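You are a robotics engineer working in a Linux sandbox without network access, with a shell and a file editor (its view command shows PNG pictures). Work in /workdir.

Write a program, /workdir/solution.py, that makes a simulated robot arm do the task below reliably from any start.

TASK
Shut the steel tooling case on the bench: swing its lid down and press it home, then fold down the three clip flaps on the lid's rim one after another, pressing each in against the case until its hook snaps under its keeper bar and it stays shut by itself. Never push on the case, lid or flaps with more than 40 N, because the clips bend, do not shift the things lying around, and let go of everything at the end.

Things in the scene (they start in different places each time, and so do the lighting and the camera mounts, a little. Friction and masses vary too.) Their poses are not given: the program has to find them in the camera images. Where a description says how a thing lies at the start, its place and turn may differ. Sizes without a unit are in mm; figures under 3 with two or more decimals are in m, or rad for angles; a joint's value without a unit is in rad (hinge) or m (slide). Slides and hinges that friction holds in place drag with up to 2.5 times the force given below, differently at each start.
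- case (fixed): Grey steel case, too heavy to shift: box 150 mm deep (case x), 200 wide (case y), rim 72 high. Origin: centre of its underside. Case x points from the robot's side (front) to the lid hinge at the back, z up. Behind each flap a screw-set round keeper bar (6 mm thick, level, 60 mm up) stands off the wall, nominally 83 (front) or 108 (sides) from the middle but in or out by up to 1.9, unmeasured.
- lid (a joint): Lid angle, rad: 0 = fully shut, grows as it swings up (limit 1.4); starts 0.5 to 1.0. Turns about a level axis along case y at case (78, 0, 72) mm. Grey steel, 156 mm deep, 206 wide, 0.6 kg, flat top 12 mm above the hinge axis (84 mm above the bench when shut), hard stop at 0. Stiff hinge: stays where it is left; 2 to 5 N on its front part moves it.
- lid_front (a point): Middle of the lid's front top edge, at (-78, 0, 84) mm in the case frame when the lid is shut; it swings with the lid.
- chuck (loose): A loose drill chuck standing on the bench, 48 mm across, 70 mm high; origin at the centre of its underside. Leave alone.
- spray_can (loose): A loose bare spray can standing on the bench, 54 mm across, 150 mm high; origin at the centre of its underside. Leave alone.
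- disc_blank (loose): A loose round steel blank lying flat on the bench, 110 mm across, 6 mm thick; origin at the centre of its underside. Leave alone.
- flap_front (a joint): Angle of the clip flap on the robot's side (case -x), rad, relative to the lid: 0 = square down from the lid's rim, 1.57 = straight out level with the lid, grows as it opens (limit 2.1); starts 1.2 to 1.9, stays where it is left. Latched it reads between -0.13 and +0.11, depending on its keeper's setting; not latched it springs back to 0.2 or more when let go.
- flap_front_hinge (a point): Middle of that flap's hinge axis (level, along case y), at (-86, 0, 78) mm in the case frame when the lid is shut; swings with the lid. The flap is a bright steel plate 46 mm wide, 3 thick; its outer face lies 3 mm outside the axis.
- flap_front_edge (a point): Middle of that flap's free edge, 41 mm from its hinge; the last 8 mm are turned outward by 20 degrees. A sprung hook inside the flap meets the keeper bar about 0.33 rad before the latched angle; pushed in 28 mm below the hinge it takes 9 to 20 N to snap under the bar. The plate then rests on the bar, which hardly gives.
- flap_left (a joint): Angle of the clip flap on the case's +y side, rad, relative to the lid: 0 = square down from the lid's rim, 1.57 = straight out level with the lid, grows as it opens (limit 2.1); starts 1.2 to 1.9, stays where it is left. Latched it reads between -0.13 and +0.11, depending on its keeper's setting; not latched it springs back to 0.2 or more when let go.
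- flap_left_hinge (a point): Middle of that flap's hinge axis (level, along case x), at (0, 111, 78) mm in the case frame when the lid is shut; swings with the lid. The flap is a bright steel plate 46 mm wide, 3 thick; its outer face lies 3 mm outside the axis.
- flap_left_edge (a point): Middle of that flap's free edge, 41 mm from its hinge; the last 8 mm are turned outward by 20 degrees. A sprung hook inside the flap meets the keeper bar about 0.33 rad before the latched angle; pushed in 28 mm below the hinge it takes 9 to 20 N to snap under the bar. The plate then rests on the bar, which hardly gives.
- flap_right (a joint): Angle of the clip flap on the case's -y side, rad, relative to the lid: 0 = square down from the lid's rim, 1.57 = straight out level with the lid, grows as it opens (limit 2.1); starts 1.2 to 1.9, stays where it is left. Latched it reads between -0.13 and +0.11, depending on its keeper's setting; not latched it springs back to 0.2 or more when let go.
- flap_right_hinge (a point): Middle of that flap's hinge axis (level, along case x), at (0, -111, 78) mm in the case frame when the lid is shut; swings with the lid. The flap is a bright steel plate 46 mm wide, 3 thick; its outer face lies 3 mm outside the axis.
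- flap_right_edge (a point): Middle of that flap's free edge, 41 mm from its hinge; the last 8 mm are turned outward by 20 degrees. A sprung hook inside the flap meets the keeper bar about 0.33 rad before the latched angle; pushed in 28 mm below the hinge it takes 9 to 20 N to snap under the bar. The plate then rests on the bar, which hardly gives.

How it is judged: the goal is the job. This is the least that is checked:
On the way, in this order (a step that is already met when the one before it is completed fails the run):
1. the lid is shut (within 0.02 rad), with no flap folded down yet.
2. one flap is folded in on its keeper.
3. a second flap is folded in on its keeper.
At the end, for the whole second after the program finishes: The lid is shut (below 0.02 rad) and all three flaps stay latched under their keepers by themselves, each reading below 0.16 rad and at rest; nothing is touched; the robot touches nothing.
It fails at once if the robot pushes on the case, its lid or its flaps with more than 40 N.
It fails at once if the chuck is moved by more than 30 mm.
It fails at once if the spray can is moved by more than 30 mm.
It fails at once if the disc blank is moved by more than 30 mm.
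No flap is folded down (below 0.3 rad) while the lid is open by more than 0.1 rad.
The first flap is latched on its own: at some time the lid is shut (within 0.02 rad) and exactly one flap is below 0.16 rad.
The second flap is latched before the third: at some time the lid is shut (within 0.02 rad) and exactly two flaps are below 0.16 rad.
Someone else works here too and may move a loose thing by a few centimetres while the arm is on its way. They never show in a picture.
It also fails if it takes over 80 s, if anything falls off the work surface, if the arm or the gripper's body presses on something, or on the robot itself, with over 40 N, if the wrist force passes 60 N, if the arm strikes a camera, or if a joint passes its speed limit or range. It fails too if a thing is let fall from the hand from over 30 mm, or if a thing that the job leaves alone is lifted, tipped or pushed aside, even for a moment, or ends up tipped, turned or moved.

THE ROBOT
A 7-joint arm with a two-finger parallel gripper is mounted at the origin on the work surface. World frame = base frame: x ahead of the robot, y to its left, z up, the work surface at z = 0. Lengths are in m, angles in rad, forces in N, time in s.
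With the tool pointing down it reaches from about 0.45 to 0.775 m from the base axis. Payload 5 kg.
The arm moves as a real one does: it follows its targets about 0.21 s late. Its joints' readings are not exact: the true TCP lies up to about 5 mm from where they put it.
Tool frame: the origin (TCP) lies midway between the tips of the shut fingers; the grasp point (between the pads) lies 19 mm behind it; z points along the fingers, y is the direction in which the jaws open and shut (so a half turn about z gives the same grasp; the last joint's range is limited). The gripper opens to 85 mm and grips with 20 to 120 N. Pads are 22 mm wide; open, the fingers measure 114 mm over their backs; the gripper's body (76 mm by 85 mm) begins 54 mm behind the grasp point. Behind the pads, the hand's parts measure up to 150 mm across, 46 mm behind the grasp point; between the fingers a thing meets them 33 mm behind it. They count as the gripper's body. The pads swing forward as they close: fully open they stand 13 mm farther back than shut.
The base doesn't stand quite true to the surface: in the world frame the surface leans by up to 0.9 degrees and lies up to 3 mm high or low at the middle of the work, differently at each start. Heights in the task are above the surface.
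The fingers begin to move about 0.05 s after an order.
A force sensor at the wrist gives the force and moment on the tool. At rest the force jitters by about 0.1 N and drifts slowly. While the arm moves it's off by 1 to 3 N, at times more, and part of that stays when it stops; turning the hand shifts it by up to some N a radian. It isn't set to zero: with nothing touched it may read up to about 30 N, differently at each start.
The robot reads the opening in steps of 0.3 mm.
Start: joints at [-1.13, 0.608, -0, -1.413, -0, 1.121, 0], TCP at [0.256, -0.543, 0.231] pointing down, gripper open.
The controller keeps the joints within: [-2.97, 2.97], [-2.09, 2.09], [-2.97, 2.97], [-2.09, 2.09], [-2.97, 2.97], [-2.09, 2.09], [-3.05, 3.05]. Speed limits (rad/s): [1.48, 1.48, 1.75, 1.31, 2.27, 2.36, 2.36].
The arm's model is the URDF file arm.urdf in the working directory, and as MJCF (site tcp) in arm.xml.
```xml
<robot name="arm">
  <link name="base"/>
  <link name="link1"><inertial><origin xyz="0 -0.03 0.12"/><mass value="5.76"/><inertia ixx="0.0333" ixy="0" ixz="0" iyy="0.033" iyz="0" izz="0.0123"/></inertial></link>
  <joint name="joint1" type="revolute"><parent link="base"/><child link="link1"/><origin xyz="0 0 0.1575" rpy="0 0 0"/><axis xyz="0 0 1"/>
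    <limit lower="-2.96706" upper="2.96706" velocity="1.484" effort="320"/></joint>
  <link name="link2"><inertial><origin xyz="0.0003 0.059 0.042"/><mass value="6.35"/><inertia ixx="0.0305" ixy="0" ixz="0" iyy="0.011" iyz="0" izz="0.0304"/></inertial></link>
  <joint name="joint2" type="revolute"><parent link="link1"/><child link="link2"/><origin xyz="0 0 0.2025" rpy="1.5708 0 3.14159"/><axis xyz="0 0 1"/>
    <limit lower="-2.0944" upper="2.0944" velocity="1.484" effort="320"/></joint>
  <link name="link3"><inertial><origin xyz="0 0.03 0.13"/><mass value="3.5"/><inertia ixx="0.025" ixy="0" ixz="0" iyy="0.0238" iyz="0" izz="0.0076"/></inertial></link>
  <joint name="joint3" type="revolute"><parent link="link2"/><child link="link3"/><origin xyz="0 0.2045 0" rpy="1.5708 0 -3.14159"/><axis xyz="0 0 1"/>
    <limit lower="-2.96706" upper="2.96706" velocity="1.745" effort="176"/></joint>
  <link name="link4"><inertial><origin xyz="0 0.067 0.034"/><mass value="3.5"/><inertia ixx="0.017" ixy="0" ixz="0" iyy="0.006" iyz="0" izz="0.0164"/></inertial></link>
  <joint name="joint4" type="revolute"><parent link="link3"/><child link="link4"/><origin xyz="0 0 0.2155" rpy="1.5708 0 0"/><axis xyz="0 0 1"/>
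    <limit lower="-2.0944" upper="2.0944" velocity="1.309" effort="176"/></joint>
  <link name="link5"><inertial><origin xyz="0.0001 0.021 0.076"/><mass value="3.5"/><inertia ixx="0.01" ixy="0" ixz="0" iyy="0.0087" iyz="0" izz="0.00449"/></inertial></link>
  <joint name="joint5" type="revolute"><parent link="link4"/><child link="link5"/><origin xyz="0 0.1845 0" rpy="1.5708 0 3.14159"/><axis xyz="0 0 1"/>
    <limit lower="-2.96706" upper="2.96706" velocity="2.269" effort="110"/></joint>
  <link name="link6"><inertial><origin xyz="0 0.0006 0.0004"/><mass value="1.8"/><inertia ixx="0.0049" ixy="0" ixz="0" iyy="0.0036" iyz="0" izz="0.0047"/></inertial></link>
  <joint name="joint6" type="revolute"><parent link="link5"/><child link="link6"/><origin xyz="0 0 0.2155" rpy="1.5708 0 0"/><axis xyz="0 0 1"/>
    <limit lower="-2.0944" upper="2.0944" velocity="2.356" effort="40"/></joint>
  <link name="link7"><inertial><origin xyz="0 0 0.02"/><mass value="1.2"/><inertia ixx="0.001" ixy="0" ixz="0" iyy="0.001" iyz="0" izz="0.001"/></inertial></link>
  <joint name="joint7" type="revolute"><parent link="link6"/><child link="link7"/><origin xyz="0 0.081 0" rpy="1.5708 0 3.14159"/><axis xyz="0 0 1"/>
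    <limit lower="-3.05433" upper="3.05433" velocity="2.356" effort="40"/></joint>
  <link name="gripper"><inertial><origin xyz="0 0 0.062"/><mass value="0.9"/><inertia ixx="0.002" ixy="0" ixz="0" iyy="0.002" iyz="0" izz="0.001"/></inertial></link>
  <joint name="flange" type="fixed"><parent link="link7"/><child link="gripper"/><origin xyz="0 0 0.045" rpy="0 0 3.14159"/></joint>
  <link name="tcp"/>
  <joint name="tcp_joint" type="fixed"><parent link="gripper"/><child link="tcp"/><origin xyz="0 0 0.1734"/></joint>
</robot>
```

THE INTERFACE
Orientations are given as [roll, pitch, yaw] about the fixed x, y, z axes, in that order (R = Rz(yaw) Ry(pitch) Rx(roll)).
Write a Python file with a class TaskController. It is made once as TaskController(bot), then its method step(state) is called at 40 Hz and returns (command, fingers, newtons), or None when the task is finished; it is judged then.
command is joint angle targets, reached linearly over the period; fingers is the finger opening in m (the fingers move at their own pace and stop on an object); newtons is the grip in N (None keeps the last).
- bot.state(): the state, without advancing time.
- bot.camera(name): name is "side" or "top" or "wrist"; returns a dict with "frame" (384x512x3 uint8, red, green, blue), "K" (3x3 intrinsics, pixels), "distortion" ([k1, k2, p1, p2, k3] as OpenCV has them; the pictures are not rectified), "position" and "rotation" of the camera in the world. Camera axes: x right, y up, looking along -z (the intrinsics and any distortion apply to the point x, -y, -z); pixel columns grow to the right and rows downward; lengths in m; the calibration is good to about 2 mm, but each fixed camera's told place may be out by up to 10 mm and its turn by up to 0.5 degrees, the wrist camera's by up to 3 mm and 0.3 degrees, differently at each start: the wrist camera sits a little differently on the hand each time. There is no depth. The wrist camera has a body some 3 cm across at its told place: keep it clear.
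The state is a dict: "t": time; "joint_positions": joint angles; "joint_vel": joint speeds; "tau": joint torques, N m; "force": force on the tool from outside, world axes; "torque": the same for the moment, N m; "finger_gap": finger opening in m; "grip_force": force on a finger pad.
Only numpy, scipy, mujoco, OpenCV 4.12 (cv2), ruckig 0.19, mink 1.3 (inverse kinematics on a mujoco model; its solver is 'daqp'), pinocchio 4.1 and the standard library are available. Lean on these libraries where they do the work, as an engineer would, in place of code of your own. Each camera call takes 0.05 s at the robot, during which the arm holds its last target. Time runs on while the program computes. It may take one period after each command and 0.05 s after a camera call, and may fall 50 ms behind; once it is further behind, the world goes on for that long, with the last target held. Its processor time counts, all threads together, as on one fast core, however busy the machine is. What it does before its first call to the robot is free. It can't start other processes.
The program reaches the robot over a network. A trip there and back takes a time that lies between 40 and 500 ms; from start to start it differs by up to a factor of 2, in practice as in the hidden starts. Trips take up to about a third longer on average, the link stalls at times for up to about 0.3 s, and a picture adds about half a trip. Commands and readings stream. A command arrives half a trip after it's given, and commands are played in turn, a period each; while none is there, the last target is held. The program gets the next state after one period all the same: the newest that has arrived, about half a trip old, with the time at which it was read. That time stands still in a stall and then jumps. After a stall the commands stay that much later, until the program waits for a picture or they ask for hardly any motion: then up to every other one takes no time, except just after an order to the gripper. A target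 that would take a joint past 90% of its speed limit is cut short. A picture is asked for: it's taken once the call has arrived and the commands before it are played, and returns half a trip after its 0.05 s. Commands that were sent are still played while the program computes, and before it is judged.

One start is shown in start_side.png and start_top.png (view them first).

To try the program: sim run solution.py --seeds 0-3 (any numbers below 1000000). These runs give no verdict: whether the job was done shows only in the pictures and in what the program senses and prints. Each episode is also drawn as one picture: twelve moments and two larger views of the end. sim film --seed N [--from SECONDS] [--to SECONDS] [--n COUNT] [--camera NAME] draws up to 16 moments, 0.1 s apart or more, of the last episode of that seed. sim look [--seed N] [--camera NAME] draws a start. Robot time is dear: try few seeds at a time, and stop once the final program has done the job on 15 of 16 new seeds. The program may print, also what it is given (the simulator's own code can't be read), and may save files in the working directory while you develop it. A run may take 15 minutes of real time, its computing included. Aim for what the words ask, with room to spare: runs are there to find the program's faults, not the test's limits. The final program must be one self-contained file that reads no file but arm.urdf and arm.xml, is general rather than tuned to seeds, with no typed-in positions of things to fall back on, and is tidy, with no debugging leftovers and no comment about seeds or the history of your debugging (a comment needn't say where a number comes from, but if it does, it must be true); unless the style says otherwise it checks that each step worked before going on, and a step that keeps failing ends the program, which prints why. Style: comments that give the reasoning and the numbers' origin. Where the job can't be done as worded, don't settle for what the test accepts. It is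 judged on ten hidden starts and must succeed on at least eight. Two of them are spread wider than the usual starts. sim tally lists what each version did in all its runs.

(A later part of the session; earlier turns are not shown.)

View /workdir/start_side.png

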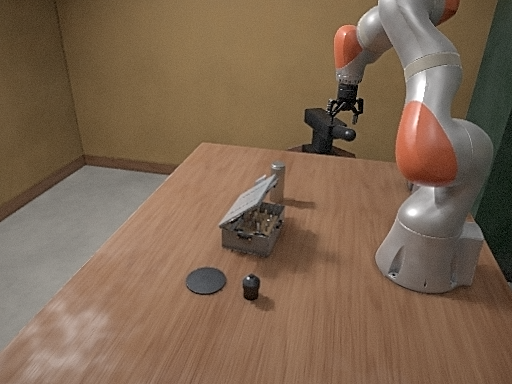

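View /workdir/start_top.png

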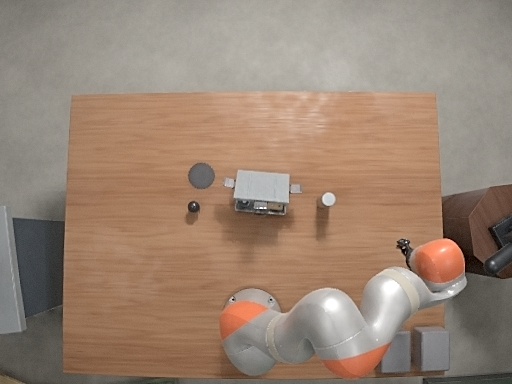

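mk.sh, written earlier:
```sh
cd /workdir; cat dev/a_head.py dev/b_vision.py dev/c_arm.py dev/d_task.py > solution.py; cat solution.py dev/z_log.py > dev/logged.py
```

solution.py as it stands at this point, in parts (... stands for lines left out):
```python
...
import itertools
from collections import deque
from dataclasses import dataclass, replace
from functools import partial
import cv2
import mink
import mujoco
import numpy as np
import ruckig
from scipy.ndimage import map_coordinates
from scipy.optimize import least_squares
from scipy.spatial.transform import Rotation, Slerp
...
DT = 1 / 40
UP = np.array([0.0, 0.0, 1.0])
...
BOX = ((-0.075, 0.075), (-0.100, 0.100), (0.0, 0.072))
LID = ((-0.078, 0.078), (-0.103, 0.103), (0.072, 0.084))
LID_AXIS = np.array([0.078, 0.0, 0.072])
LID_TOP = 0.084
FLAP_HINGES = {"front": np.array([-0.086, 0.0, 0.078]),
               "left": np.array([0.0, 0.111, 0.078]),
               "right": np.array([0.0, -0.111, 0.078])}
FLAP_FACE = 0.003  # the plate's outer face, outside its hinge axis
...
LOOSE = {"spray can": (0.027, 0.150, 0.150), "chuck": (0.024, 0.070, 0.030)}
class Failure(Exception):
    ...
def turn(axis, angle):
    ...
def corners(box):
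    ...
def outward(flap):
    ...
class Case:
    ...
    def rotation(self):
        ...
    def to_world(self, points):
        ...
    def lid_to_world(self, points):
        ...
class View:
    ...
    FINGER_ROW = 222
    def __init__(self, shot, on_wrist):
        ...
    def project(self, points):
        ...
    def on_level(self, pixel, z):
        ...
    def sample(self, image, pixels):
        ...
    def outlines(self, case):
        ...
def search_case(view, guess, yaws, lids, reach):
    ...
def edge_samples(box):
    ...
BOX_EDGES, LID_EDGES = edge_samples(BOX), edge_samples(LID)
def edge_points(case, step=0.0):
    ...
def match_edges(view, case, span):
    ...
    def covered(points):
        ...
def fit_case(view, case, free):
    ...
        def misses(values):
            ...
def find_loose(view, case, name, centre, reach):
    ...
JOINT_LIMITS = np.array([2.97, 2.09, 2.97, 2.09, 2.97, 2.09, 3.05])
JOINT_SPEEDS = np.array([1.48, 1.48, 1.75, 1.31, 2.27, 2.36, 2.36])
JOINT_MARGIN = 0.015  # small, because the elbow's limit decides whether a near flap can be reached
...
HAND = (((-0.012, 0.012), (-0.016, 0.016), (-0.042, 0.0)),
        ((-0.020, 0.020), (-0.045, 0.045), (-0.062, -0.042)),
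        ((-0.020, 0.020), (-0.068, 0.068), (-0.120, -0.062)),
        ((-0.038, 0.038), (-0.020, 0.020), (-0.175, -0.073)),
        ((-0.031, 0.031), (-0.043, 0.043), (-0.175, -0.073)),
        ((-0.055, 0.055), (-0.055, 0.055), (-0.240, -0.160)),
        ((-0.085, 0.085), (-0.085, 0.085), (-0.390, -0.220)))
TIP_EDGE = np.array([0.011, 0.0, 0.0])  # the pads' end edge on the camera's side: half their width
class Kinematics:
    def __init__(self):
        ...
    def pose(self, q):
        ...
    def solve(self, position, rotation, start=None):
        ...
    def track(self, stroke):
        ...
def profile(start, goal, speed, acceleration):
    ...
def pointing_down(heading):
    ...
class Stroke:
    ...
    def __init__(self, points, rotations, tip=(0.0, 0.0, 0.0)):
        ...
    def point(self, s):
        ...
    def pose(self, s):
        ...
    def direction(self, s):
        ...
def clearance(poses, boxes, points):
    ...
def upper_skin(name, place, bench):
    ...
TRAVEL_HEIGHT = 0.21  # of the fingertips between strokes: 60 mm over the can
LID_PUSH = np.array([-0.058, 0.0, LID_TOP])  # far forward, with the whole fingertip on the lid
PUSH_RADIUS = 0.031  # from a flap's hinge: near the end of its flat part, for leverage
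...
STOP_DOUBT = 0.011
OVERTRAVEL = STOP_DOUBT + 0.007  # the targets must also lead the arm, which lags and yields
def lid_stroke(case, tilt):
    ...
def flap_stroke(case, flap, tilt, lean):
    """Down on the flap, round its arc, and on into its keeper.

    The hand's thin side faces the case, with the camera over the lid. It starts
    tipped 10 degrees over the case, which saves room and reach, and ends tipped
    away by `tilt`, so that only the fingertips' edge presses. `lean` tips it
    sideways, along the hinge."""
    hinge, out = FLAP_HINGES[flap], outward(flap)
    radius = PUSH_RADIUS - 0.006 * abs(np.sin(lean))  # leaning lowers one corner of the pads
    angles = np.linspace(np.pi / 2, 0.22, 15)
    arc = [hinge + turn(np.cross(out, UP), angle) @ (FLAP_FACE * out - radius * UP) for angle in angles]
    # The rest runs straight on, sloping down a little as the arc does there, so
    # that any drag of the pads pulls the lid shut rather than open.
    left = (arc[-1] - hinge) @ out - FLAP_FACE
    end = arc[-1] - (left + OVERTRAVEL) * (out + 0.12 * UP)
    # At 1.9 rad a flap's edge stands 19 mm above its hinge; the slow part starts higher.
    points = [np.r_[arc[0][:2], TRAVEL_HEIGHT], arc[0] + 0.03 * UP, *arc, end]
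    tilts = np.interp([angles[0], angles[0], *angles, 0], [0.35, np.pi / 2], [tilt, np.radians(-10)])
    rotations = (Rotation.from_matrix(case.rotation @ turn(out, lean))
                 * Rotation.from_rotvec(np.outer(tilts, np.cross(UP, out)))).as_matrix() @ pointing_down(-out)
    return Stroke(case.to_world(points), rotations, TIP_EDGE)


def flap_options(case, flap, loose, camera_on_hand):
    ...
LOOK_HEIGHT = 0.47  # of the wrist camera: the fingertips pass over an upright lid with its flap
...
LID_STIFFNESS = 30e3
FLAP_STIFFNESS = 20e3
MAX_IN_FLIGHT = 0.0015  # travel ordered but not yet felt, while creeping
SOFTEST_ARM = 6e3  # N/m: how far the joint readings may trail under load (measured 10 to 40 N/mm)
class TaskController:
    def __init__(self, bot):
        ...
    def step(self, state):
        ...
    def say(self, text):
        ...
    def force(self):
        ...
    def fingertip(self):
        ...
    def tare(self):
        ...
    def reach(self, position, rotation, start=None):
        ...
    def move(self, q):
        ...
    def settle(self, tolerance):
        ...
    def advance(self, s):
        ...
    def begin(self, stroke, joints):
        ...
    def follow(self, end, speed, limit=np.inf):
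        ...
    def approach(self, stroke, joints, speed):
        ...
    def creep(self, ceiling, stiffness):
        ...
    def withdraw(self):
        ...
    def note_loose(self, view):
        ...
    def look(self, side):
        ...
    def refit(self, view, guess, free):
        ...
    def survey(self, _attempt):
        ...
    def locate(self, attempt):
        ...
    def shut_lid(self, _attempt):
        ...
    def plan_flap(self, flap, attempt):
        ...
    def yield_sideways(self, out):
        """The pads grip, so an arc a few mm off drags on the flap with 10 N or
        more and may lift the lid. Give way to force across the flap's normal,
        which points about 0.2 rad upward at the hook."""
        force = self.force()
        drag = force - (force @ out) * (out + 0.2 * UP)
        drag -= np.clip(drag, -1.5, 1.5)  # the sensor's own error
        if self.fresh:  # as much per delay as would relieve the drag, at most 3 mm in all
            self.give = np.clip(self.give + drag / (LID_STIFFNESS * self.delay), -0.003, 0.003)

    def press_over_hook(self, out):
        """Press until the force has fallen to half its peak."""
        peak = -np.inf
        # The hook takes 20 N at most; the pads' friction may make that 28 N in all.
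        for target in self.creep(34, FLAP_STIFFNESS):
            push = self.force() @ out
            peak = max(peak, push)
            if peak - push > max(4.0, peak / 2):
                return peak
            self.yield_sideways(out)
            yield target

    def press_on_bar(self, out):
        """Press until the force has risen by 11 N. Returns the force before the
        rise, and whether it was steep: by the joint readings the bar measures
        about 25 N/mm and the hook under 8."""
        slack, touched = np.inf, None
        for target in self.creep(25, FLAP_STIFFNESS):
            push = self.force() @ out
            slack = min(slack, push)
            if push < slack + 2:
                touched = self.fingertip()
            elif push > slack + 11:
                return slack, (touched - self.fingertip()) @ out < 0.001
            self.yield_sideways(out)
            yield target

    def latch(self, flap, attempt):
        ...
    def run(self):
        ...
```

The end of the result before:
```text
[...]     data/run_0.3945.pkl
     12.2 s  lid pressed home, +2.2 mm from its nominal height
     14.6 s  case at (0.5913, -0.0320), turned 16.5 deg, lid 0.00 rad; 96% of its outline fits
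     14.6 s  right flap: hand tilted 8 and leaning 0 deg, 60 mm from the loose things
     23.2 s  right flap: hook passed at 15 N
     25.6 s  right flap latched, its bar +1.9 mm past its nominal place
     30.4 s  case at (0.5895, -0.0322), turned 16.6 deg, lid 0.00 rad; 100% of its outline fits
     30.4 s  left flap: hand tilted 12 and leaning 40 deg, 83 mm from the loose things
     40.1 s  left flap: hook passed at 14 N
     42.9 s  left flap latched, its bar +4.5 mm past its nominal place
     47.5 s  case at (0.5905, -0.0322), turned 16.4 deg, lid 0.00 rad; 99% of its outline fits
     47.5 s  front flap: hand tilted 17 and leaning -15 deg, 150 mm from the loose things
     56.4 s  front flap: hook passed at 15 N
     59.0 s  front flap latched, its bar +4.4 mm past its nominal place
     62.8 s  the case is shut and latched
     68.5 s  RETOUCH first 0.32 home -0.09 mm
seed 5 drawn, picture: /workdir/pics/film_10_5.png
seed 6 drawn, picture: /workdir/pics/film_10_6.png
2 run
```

```bash
cd /workdir; python dev/ov.py data/run_0.3{513,945}.pkl; cp m.png m1.png; python dev/plot.py data/run_0.3513.pkl; sim film --seed 5 --from 49 --to 55 --n 6 --camera side
```

View /workdir/m1.png

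View /workdir/m.png

View /workdir/pics/film_10_5.png

```text
0.3513 1 {'spray can': [-18.0, -265.0], 'chuck': [-68.0, 255.0]}
0.3513 2 {'spray can': [-19.0, -264.0], 'chuck': [-73.0, 265.0]}
0.3513 3 {'spray can': [-16.0, -263.0], 'chuck': [-71.0, 253.0]}
0.3513 4 {'spray can': [-20.0, -264.0], 'chuck': [-72.0, 255.0]}
0.3945 1 {'spray can': [-10.0, -274.0], 'chuck': [-79.0, 253.0]}
0.3945 2 {'spray can': [-11.0, -275.0], 'chuck': [-79.0, 259.0]}
0.3945 3 {'spray can': [-10.0, -275.0], 'chuck': [-78.0, 243.0]}
0.3945 4 {'spray can': [-11.0, -268.0], 'chuck': [-79.0, 246.0]}
picture: /workdir/pics/part_0_5.png
```

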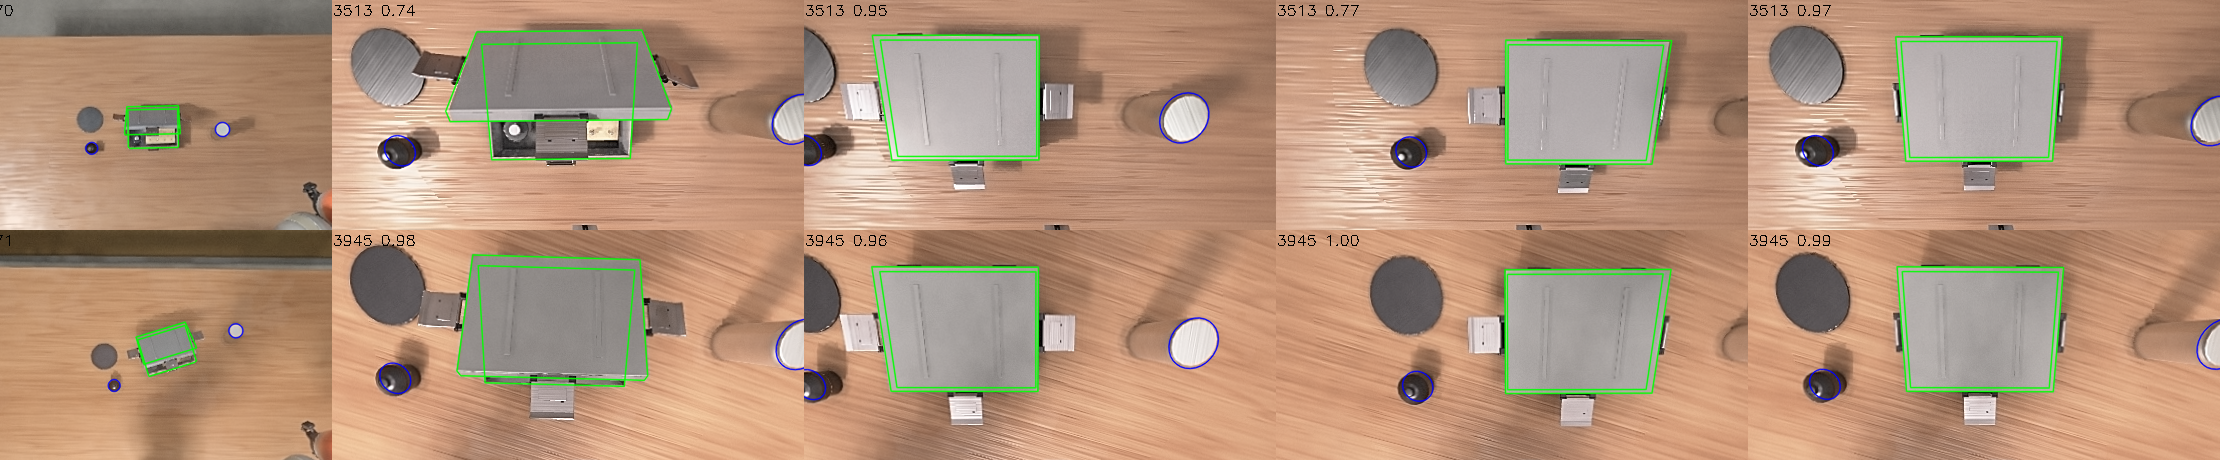

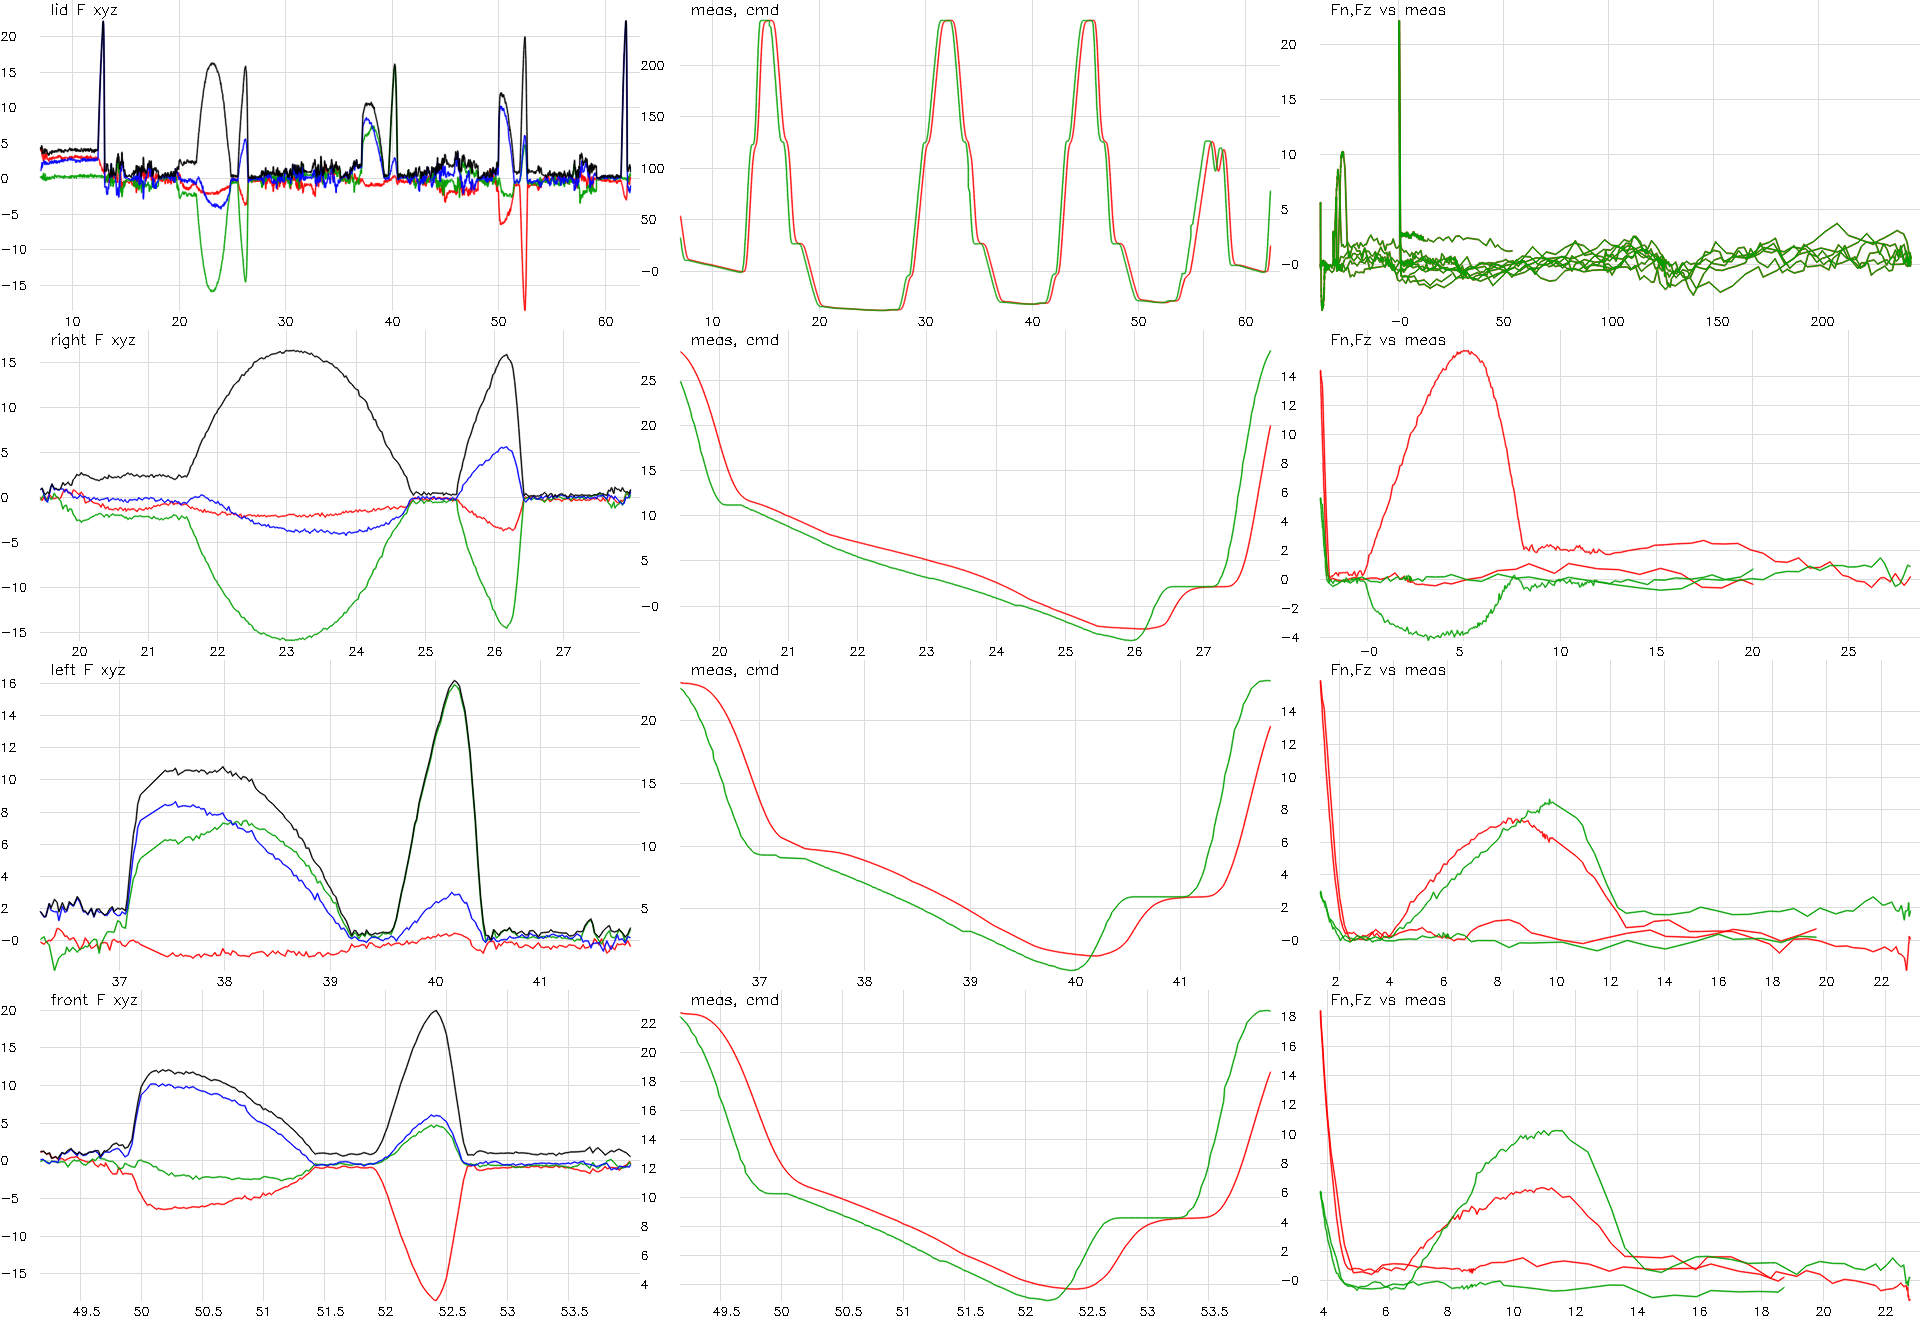

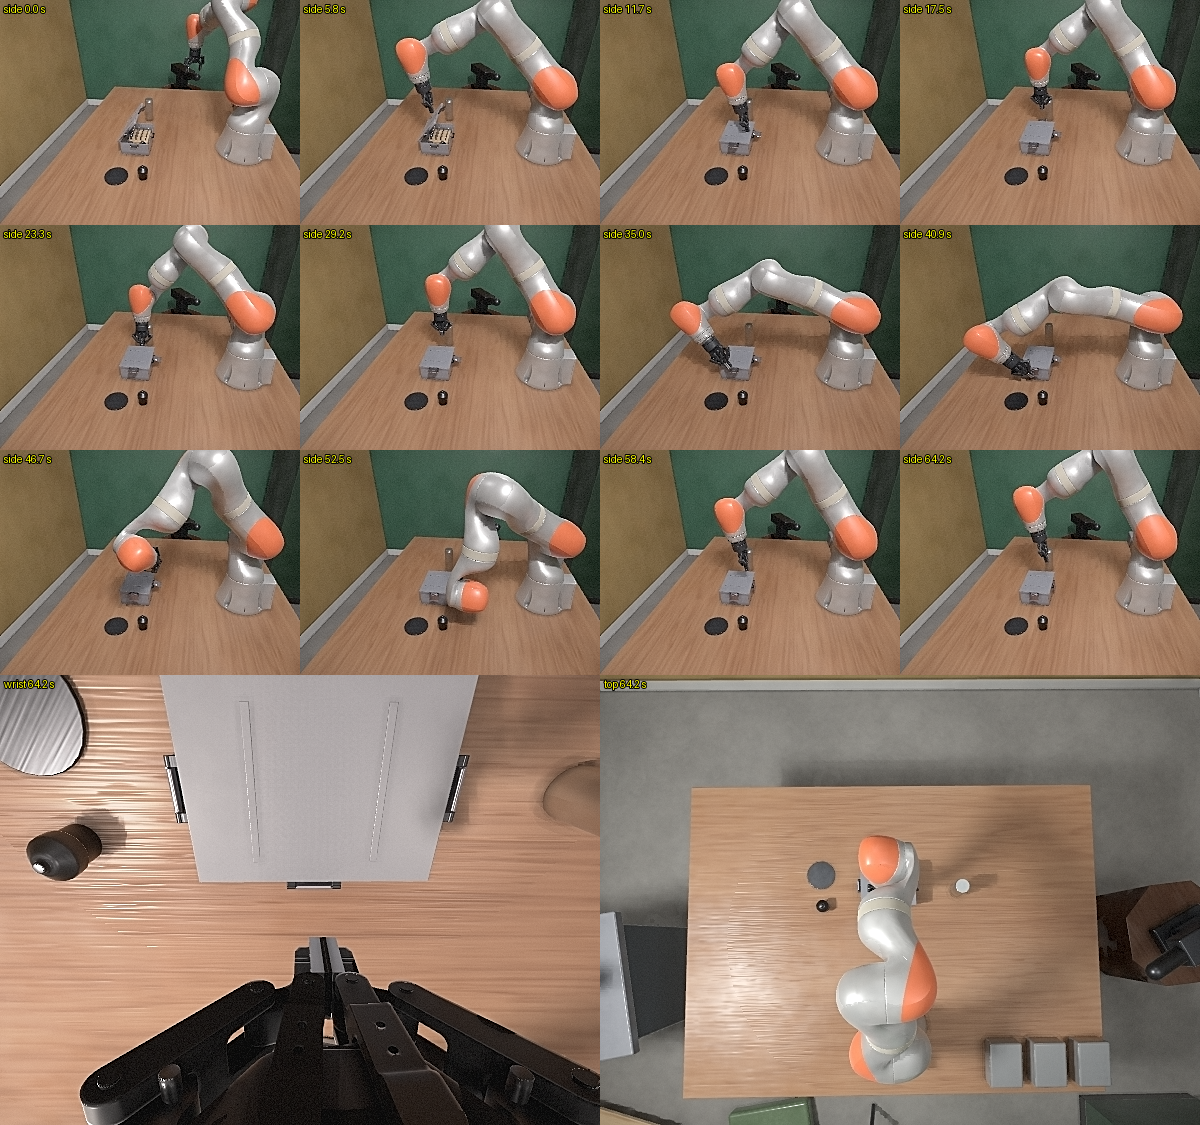

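```bash
cd /workdir; python - <<'E'
s=open('dev/d_task.py').read()
def rep(a,b):
    global s
    assert s.count(a)==1,(a,s.count(a)); s=s.replace(a,b)
rep('''    radius = PUSH_RADIUS - 0.006 * abs(np.sin(lean))  # leaning lowers one corner of the pads
''','''    # Leaning lowers one corner of the pads, which then meets the turned-out lip.
    radius, face = PUSH_RADIUS - 0.006 * abs(np.sin(lean)), FLAP_FACE + 0.002 * abs(np.sin(lean))
''')
rep("(FLAP_FACE * out - radius * UP)","(face * out - radius * UP)")
rep('''    left = (arc[-1] - hinge) @ out - FLAP_FACE
    end = arc[-1] - (left + OVERTRAVEL)''','''    to_go = (arc[-1] - hinge) @ out - face
    end = arc[-1] - (to_go + OVERTRAVEL)''')
rep('''        """Press until the force has fallen to half its peak."""
        peak = -np.inf''','''        """Press until the force has fallen to half its peak. The whole force
        counts, since on the lip much of it is vertical."""
        peak = 0.0''')
rep('''            push = self.force() @ out
            peak = max(peak, push)
            if peak - push > max(4.0, peak / 2):''','''            push = np.linalg.norm(self.force())
            peak = max(peak, push)
            if peak - push > max(4.0, peak / 2):''')
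rep("(LID_STIFFNESS * self.delay)","(LID_STIFFNESS * self.delay)")
rep("        if self.fresh:  # as much per delay as would relieve the drag, at most 3 mm in all\n","        # Per delay, as much as would relieve it at the stiffness found on the lid; 3 mm at most.\n        if self.fresh:\n")
rep("def track","def track") if False else None
open('dev/d_task.py','w').write(s)
E
sh dev/mk.sh; sed -n '/^# -* arm and hand/,$p' solution.py
```

```text
# ---------------------------------------------------------------- arm and hand

JOINT_LIMITS = np.array([2.97, 2.09, 2.97, 2.09, 2.97, 2.09, 3.05])
JOINT_SPEEDS = np.array([1.48, 1.48, 1.75, 1.31, 2.27, 2.36, 2.36])
JOINT_MARGIN = 0.015  # small, because the elbow's limit decides whether a near flap can be reached

# Boxes round the shut hand, in the tool frame: the pads, two for the links and
# two for the rounded body (after the task's sizes), then generous ones for the
# flange and the wrist.
HAND = (((-0.012, 0.012), (-0.016, 0.016), (-0.042, 0.0)),
        ((-0.020, 0.020), (-0.045, 0.045), (-0.062, -0.042)),
        ((-0.020, 0.020), (-0.068, 0.068), (-0.120, -0.062)),
        ((-0.038, 0.038), (-0.020, 0.020), (-0.175, -0.073)),
        ((-0.031, 0.031), (-0.043, 0.043), (-0.175, -0.073)),
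        ((-0.055, 0.055), (-0.055, 0.055), (-0.240, -0.160)),
        ((-0.085, 0.085), (-0.085, 0.085), (-0.390, -0.220)))
TIP_EDGE = np.array([0.011, 0.0, 0.0])  # the pads' end edge on the camera's side: half their width


class Kinematics:
    def __init__(self):
        model = mujoco.MjModel.from_xml_path("arm.xml")
        self.config = mink.Configuration(model)
        self.tool = mink.FrameTask("tcp", "site", position_cost=1.0, orientation_cost=0.3, lm_damping=0.05)
        # The spare joint (3) is held at zero, so a pose has one solution.
        self.elbow = mink.PostureTask(model, cost=[0, 0, 0.3, 0, 0, 0, 0])
        self.elbow.set_target(np.zeros(7))
        self.limits = [mink.ConfigurationLimit(model, min_distance_from_limits=JOINT_MARGIN)]

    def pose(self, q):
        self.config.update(np.asarray(q, float))
        frame = self.config.get_transform_frame_to_world("tcp", "site")
        return frame.translation(), frame.rotation().as_matrix()

    def solve(self, position, rotation, start=None):
        """Joint angles for a tool pose, or None if it is out of reach."""
        if start is None:  # elbow up, facing the target, tool down
            heading = np.arctan2(position[1], position[0])
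            start = [heading, 0.6, 0, -1.5, 0, 1.0, heading - np.arctan2(rotation[1, 0], rotation[0, 0])]
            start = np.clip(start, 0.1 - JOINT_LIMITS, JOINT_LIMITS - 0.1)
        self.config.update(np.asarray(start, float))
        self.tool.set_target(mink.SE3.from_rotation_and_translation(mink.SO3.from_matrix(rotation), position))
        for _ in range(25):
            step = mink.solve_ik(self.config, [self.tool, self.elbow], 1.0, "daqp", 1e-7, limits=self.limits)
            self.config.integrate_inplace(step, 1.0)
            if np.linalg.norm(self.tool.compute_error(self.config)) < 2e-5:
                return self.config.q
        return None

    def track(self, stroke):
        """The joints at each of a stroke's points, or None if the arm cannot follow
        it with room to yield, or only near a singularity (wrist or elbow straight)."""
        q, joints = None, []
        for s in stroke.marks[::-1]:  # the end is the hardest to reach, so it is tried first
            q = self.solve(*stroke.pose(s), q)
            if q is None or q[5] < 0.25 or q[3] > -0.3 or (abs(q) > JOINT_LIMITS - 2 * JOINT_MARGIN).any():
                return None
            joints.append(q)
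        return joints[::-1]


def profile(start, goal, speed, acceleration):
    """Jerk-limited samples, one a period, from rest to rest."""
    request, path = ruckig.InputParameter(len(start)), ruckig.Trajectory(len(start))
    request.current_position, request.target_position = list(start), list(goal)
    request.max_velocity, request.max_acceleration = list(speed), list(acceleration)
    request.max_jerk = [8 * a for a in acceleration]
    request.synchronization = ruckig.Synchronization.Phase
    ruckig.Ruckig(len(start)).calculate(request, path)
    return [np.array(path.at_time(min(t, path.duration))[0]) for t in np.arange(DT, path.duration + DT, DT)]


def pointing_down(heading):
    """Tool rotation with the fingers down and tool x (the camera's side) along a level heading."""
    return np.column_stack([heading, np.cross(-UP, heading), -UP])


class Stroke:
    """A path of the fingertips' working point and of the tool's rotation, by
    the length that point has travelled. `tip` is the point in the tool frame."""

    def __init__(self, points, rotations, tip=(0.0, 0.0, 0.0)):
        self.points, self.tip = np.asarray(points), np.asarray(tip)
        self.marks = np.r_[0, np.cumsum(np.linalg.norm(np.diff(self.points, axis=0), axis=1))]
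        self.length = self.marks[-1]
        self.rotations = Slerp(self.marks, Rotation.from_matrix(np.array(rotations)))

    def point(self, s):
        return np.array([np.interp(s, self.marks, column) for column in self.points.T])

    def pose(self, s):
        rotation = self.rotations(np.clip(s, 0, self.length)).as_matrix()
        return self.point(s) - rotation @ self.tip, rotation

    def direction(self, s):
        step = self.point(s + 0.0005) - self.point(s - 0.0005)
        return step / np.linalg.norm(step)


def clearance(poses, boxes, points):
    """The least distance from the points to the tool's boxes, over the poses."""
    boxes = np.array(boxes)
    local = np.array([(points - position) @ rotation for position, rotation in poses])[:, :, None]
    beyond = np.maximum(np.maximum(boxes[..., 0] - local, local - boxes[..., 1]), 0)
    return np.sqrt((beyond ** 2).sum(axis=-1).min())


def upper_skin(name, place, bench):
    """Points round the top 60 mm of a loose thing, which the hand would meet first."""
    radius, height, _ = LOOSE[name]
    around, level = np.meshgrid(np.linspace(0, 2 * np.pi, 12, endpoint=False), np.linspace(height - 0.06, height, 3))
    return np.c_[place[0] + radius * np.cos(around.ravel()), place[1] + radius * np.sin(around.ravel()),
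                 bench + level.ravel()]


# ---------------------------------------------------------------- strokes

TRAVEL_HEIGHT = 0.21  # of the fingertips between strokes: 60 mm over the can
LID_PUSH = np.array([-0.058, 0.0, LID_TOP])  # far forward, with the whole fingertip on the lid
PUSH_RADIUS = 0.031  # from a flap's hinge: near the end of its flat part, for leverage

# How far a hard stop may lie from where it is expected. Lid: bench height 3 mm,
# its slope 2, the arm 5. Flap: the keeper's 1.9 mm makes 3 at the fingertips,
# the camera and arm add about 5, the turned-out lip 3. Strokes run quickly up
# to this far before the stop, and creep from there.
STOP_DOUBT = 0.011
OVERTRAVEL = STOP_DOUBT + 0.007  # the targets must also lead the arm, which lags and yields


def lid_stroke(case, tilt):
    """Down behind the open lid, round its arc, and on into its stop. The hand
    is tilted towards the hinge, which keeps its body off the raised front flap."""
    rotation = turn(case.rotation[:, 1], tilt) @ pointing_down(case.rotation[:, 0])
    # Starting above the widest start angle costs little and makes the measured one uncritical.
    angles = np.linspace(max(case.lid, 1.0) + 0.15, 0, 22)
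    # One edge of the fingertips touches, so their middle rides above the lid.
    arc = [replace(case, lid=angle).lid_to_world(LID_PUSH + UP * TIP_EDGE[0] * abs(np.sin(angle - tilt)))
           for angle in angles]
    points = [arc[0] + 0.07 * UP, *arc, arc[-1] - OVERTRAVEL * UP]
    return Stroke(points, [rotation] * len(points))


def flap_stroke(case, flap, tilt, lean):
    """Down on the flap, round its arc, and on into its keeper.

    The hand's thin side faces the case, with the camera over the lid. It starts
    tipped 10 degrees over the case, which saves room and reach, and ends tipped
    away by `tilt`, so that only the fingertips' edge presses. `lean` tips it
    sideways, along the hinge."""
    hinge, out = FLAP_HINGES[flap], outward(flap)
    # Leaning lowers one corner of the pads, which then meets the turned-out lip.
    radius, face = PUSH_RADIUS - 0.006 * abs(np.sin(lean)), FLAP_FACE + 0.002 * abs(np.sin(lean))
    angles = np.linspace(np.pi / 2, 0.22, 15)
    arc = [hinge + turn(np.cross(out, UP), angle) @ (face * out - radius * UP) for angle in angles]
    # The rest runs straight on, sloping down a little as the arc does there, so
    # that any drag of the pads pulls the lid shut rather than open.
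    to_go = (arc[-1] - hinge) @ out - face
    end = arc[-1] - (to_go + OVERTRAVEL) * (out + 0.12 * UP)
    # At 1.9 rad a flap's edge stands 19 mm above its hinge; the slow part starts higher.
    points = [np.r_[arc[0][:2], TRAVEL_HEIGHT], arc[0] + 0.03 * UP, *arc, end]
    tilts = np.interp([angles[0], angles[0], *angles, 0], [0.35, np.pi / 2], [tilt, np.radians(-10)])
    rotations = (Rotation.from_matrix(case.rotation @ turn(out, lean))
                 * Rotation.from_rotvec(np.outer(tilts, np.cross(UP, out)))).as_matrix() @ pointing_down(-out)
    return Stroke(case.to_world(points), rotations, TIP_EDGE)


def flap_options(case, flap, loose, camera_on_hand):
    """Strokes for a flap that keep off the loose things, as (cost, gap, tilt,
    lean, stroke), best first. Upright is best; leaning gets the hand past a
    loose thing, or the wrist far enough from the shoulder at a near flap."""
    things = np.vstack([upper_skin(name, place, case.z) for name, place in loose.items()])
    rim = case.to_world(LID_EDGES[0][LID_EDGES[0][:, 2] > LID_TOP - 0.001])
    camera = tuple((c - 0.025, c + 0.025) for c in camera_on_hand)
    options = []
    for tilt, lean in itertools.product((17, 12, 8), (0, -15, 15, -28, 28, -40, 40, -50, 50, -60, 60)):
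        stroke = flap_stroke(case, flap, np.radians(tilt), np.radians(lean))
        poses = [stroke.pose(s) for s in [0, *stroke.marks[1:-1:3], stroke.length - OVERTRAVEL + 0.004]]
        gap = clearance(poses, (*HAND, camera), things)
        rim_gap = clearance(poses[-2:], (*HAND[1:5], camera), rim)
        # In degrees of lean: 3 per mm short of 30 mm from the things, 10 per mm short of 5 from the lid.
        cost = abs(lean) + 3 * (17 - tilt) + 3000 * max(0.03 - gap, 0) + 10000 * max(0.005 - rim_gap, 0)
        if gap > 0.002:
            options.append((cost, gap, tilt, lean, stroke))
    return sorted(options, key=lambda option: option[0])


# ---------------------------------------------------------------- the job

LOOK_HEIGHT = 0.47  # of the wrist camera: the fingertips pass over an upright lid with its flap

# Force per commanded travel against a stop, arm included: measured about 22 N/mm
# on the lid and 8 to 17 N/mm on a keeper, taken with a margin.
LID_STIFFNESS = 30e3
FLAP_STIFFNESS = 20e3
MAX_IN_FLIGHT = 0.0015  # travel ordered but not yet felt, while creeping
SOFTEST_ARM = 6e3  # N/m: how far the joint readings may trail under load (measured 10 to 40 N/mm)


class TaskController:
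    def __init__(self, bot):
        self.kin = Kinematics()
        self.bot = bot
        self.state = None
        self.fresh = True  # False while the link stalls
        self.command = None
        self.delay = 16  # periods from an order to its reading; measured on every long move
        self.zero = np.zeros(3)
        self.stroke, self.joints = None, None  # the stroke under way, and the joints at its points
        self.travelled = deque(maxlen=80)  # the latest orders, as lengths along it
        self.give = np.zeros(3)  # how far the fingers have yielded off the stroke
        self.snapped = set()  # flaps whose hook has been felt to let go
        self.case = None
        self.loose = {}
        self.camera_on_hand = None
        self.job = self.run()

    def step(self, state):
        self.fresh = self.state is None or state["t"] > self.state["t"]
        self.state = state
        if self.command is None:
            self.command = np.array(state["joint_positions"], float)
        try:
            self.command = next(self.job)
        except StopIteration:
            return None
        return self.command, 0.0, 120.0  # fingers shut hard: one stiff pusher

    def say(self, text):
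        print(f"{self.state['t']:5.1f} s  {text}")

    # ------------------------------------------------------------ sensing

    def force(self):
        return np.asarray(self.state["force"]) - self.zero

    def fingertip(self):
        """The stroke's working point, by the joint readings."""
        position, rotation = self.kin.pose(self.state["joint_positions"])
        return position + rotation @ self.stroke.tip

    def tare(self):
        yield from self.settle(0.002)
        readings = []
        for _ in range(4):
            readings.append(self.state["force"])
            yield self.command
        self.zero = np.mean(readings, axis=0)

    # ------------------------------------------------------------ moving

    def reach(self, position, rotation, start=None):
        q = self.kin.solve(position, rotation, start)
        if q is None:
            raise Failure(f"the arm cannot reach {np.round(position, 3)}")
        return q

    def move(self, q):
        """A joint move; how far the readings trail it gives the delay."""
        path = np.array(profile(self.command, q, 0.7 * JOINT_SPEEDS, 2.0 * JOINT_SPEEDS))
        delays = []
        for i, target in enumerate(path):
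            reached = np.linalg.norm(path - self.state["joint_positions"], axis=1).argmin()
            if reached > 8:
                delays.append(i - reached)
            yield target
        if len(delays) > 8:
            self.delay = int(np.clip(np.median(delays), 10, 60))

    def settle(self, tolerance):
        for _ in range(80):
            if abs(self.command - self.state["joint_positions"]).max() < tolerance:
                return
            yield self.command
        raise Failure("the arm does not come to its target")

    def advance(self, s):
        self.travelled.append(s)
        position, rotation = self.stroke.pose(s)
        return self.reach(position + self.give, rotation, self.command)

    def begin(self, stroke, joints):
        self.stroke, self.joints, self.give = stroke, joints, np.zeros(3)
        self.travelled.extend([0.0] * self.travelled.maxlen)

    def follow(self, end, speed, limit=np.inf):
        """Run along the stroke to `end`, slower than `speed` if a joint would pass 60% of its limit."""
        start, marks = self.travelled[-1], self.stroke.marks
        pace = abs(np.diff(self.joints, axis=0) / JOINT_SPEEDS).max(axis=1) / np.diff(marks)
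        passed = (marks[1:] > min(start, end)) & (marks[:-1] < max(start, end))
        top_speed = 0.6 / pace[passed].max(initial=0.6 / speed)
        for (s,) in profile([start], [end], [top_speed], [3 * speed]):
            if np.linalg.norm(self.force()) > limit:
                raise Failure(f"something is in the way ({np.linalg.norm(self.force()):.0f} N)")
            yield self.advance(s)

    def approach(self, stroke, joints, speed):
        """Go to the stroke, zero the force sensor in free air, and run up to where the stop may begin."""
        yield from self.move(joints[0])
        self.begin(stroke, joints)
        yield from self.follow(stroke.marks[1], 0.2)
        yield from self.tare()
        yield from self.follow(stroke.length - OVERTRAVEL - STOP_DOUBT, speed, limit=30)

    def creep(self, ceiling, stiffness):
        """Advance along the stroke for as long as the caller takes targets.

        A force is felt a third of a second or more after the order that caused
        it. So no more travel is kept in flight than would take the force to
        `ceiling` if the stop began right here."""
        deadline = self.state["t"] + 20
        while self.state["t"] < deadline:
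            if not self.fresh:
                yield self.command
                continue
            s, force = self.travelled[-1], np.linalg.norm(self.force())
            if force > ceiling - 3:
                raise Failure(f"it does not give at {force:.0f} N")
            if s > self.stroke.length:
                raise Failure("the fingers met no stop")
            # Judged by the delay and by the readings, in case the delay has grown.
            trailing = (self.stroke.point(s) + self.give - self.fingertip()) @ self.stroke.direction(s)
            in_flight = max(s - self.travelled[-self.delay], trailing - force / SOFTEST_ARM)
            allowed = min((ceiling - force) / stiffness, MAX_IN_FLIGHT)
            yield self.advance(s + np.clip(allowed - in_flight, 0, allowed / self.delay))
        raise Failure("the press makes no headway")

    def withdraw(self):
        """Back out the way the hand came in."""
        if self.stroke is not None:
            yield from self.follow(min(self.stroke.marks[2], self.travelled[-1]), 0.06)
            yield from self.follow(0, 0.25)
            self.stroke = None

    # ------------------------------------------------------------ looking

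    def note_loose(self, view):
        """Update the places of the loose things that show in this view."""
        for name in LOOSE:
            centre, reach = (self.loose[name], 0.09) if name in self.loose else ((self.case.x, self.case.y), 0.38)
            place = find_loose(view, self.case, name, centre, reach)
            if place is not None:
                self.loose[name] = place

    def look(self, side):
        """A wrist picture from straight above the case, `side` to the left of its middle."""
        rotation = pointing_down(self.case.rotation[:, 0])
        camera = self.case.to_world([0, side, LOOK_HEIGHT])
        yield from self.move(self.reach(camera - rotation @ self.camera_on_hand, rotation))
        yield from self.settle(0.001)
        return View(self.bot.camera("wrist"), on_wrist=True)

    def refit(self, view, guess, free):
        case, share = fit_case(view, guess, free)
        if share < 0.5:
            raise Failure(f"only {share:.0%} of the case's outline fits the picture")
        self.case = case
        self.note_loose(view)
        self.say(f"case at ({case.x:.4f}, {case.y:.4f}), turned {np.degrees(case.yaw):.1f} deg, "
                 f"lid {case.lid:.2f} rad; {share:.0%} of its outline fits")

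    # ------------------------------------------------------------ steps

    def survey(self, _attempt):
        position, rotation = self.kin.pose(self.command)
        self.camera_on_hand = rotation.T @ (self.bot.camera("wrist")["position"] - position)
        view = View(self.bot.camera("top"), on_wrist=False)
        # Search all the bench in front of the robot; the case's front faces the robot.
        score, self.case = search_case(view, Case(0.6, 0.0, 0.0, 0.0, 0.75),
                                       np.radians(np.arange(-54, 55, 6)), [0.75], reach=0.36)
        if score < 0.3:
            raise Failure("the top camera shows no case")
        self.note_loose(view)
        yield self.command

    def locate(self, attempt):
        view = yield from self.look(-0.06 * attempt)
        # The top camera may be out by 25 mm, more than the edge fit pulls in.
        _, guess = search_case(view, self.case, self.case.yaw + np.radians([-8, -4, 0, 4, 8]),
                               [0.5, 0.65, 0.8, 0.95, 1.1], reach=0.05)
        self.refit(view, guess, ("x", "y", "yaw", "lid"))

    def shut_lid(self, _attempt):
        for tilt in np.radians([14, 22, 7, 0]):  # the others for a very near or far case
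            stroke = lid_stroke(self.case, tilt)
            joints = self.kin.track(stroke)
            if joints is not None:
                break
        else:
            raise Failure("the lid is out of reach")
        yield from self.approach(stroke, joints, speed=0.08)
        # The hinge drags with 2.5 * 5 N at most, so 17 N means the stop.
        for target in self.creep(27, LID_STIFFNESS):
            if self.force()[2] > 17:
                break
            yield target
        rise = self.fingertip()[2] - stroke.points[-2][2]
        if abs(rise) > STOP_DOUBT:
            raise Failure(f"the lid stopped {rise * 1000:.0f} mm high")
        self.say(f"lid pressed home, {rise * 1000:+.1f} mm from its nominal height")
        self.case = replace(self.case, lid=0.0, z=self.case.z + rise)
        # With the lid down, the way out is straight up.
        position, rotation = self.kin.pose(self.command)
        lift = Stroke([position, np.r_[position[:2], TRAVEL_HEIGHT]], [rotation] * 2)
        self.begin(lift, [self.command, self.reach(*lift.pose(lift.length), self.command)])
        yield from self.follow(lift.length, 0.2)
        self.stroke = None

    def plan_flap(self, flap, attempt):
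        """The best stroke the arm can follow; on a further attempt, the next best."""
        for name in LOOSE:
            if name not in self.loose:
                raise Failure(f"the {name} was not seen, so the hand cannot keep clear of it")
        plans = []
        for _, gap, tilt, lean, stroke in flap_options(self.case, flap, self.loose, self.camera_on_hand):
            joints = self.kin.track(stroke)
            if joints is not None:
                plans.append((gap, tilt, lean, stroke, joints))
                if len(plans) > attempt:
                    break
        if not plans:
            raise Failure("no way to it is within reach and clear of the loose things")
        gap, tilt, lean, stroke, joints = plans[-1]
        self.say(f"{flap} flap: hand tilted {tilt} and leaning {lean} deg, {gap * 1000:.0f} mm from the loose things")
        return stroke, joints

    def yield_sideways(self, out):
        """The pads grip, so an arc a few mm off drags on the flap with 10 N or
        more and may lift the lid. Give way to force across the flap's normal,
        which points about 0.2 rad upward at the hook."""
        force = self.force()
        drag = force - (force @ out) * (out + 0.2 * UP)
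        drag -= np.clip(drag, -1.5, 1.5)  # the sensor's own error
        # Per delay, as much as would relieve it at the stiffness found on the lid; 3 mm at most.
        if self.fresh:
            self.give = np.clip(self.give + drag / (LID_STIFFNESS * self.delay), -0.003, 0.003)

    def press_over_hook(self, out):
        """Press until the force has fallen to half its peak. The whole force
        counts, since on the lip much of it is vertical."""
        peak = 0.0
        # The hook takes 20 N at most; the pads' friction may make that 28 N in all.
        for target in self.creep(34, FLAP_STIFFNESS):
            push = np.linalg.norm(self.force())
            peak = max(peak, push)
            if peak - push > max(4.0, peak / 2):
                return peak
            self.yield_sideways(out)
            yield target

    def press_on_bar(self, out):
        """Press until the force has risen by 11 N. Returns the force before the
        rise, and whether it was steep: by the joint readings the bar measures
        about 25 N/mm and the hook under 8."""
        slack, touched = np.inf, None
        for target in self.creep(25, FLAP_STIFFNESS):
            push = self.force() @ out
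            slack = min(slack, push)
            if push < slack + 2:
                touched = self.fingertip()
            elif push > slack + 11:
                return slack, (touched - self.fingertip()) @ out < 0.001
            self.yield_sideways(out)
            yield target

    def latch(self, flap, attempt):
        view = yield from self.look(0.9 * FLAP_HINGES[flap][1] + 0.03 * attempt)
        self.refit(view, self.case, ("x", "y", "yaw"))
        stroke, joints = self.plan_flap(flap, attempt)
        out = self.case.rotation @ outward(flap)
        yield from self.approach(stroke, joints, speed=0.04)
        on_bar = False
        while not on_bar:
            if flap not in self.snapped:
                peak = yield from self.press_over_hook(out)
                self.snapped.add(flap)
                self.say(f"{flap} flap: hook passed at {peak:.0f} N")
            slack, on_bar = yield from self.press_on_bar(out)
            if not on_bar:  # a soft rise: the hook is still to come
                self.snapped.remove(flap)
        depth = (stroke.point(stroke.length - OVERTRAVEL) - self.fingertip()) @ out
        # 6 mm back is near the hook's peak: a loose flap would follow and push.
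        yield from self.follow(self.travelled[-1] - 0.006, 0.03)
        for _ in range(self.delay + 4):
            yield self.command
        if self.force() @ out > slack + 4:
            raise Failure("it springs back")
        self.say(f"{flap} flap latched, its bar {depth * 1000:+.1f} mm past its nominal place")
        yield from self.withdraw()

    def run(self):
        steps = [("finding the case", self.survey), ("measuring the case", self.locate),
                 ("shutting the lid", self.shut_lid)]
        # The front flap comes last: the hand may have to lean over a side flap for it.
        steps += [(f"latching the {flap} flap", partial(self.latch, flap)) for flap in ("right", "left", "front")]
        for title, step in steps:
            for attempt in range(3):
                try:
                    yield from step(attempt)
                    break
                except Failure as failure:
                    self.say(f"{title} failed: {failure}")
                    yield from self.withdraw()
            else:
                self.say(f"giving up: {title} failed three times")
                return
        yield from [self.command] * self.delay  # let the arm come to rest
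        self.say("the case is shut and latched")
```

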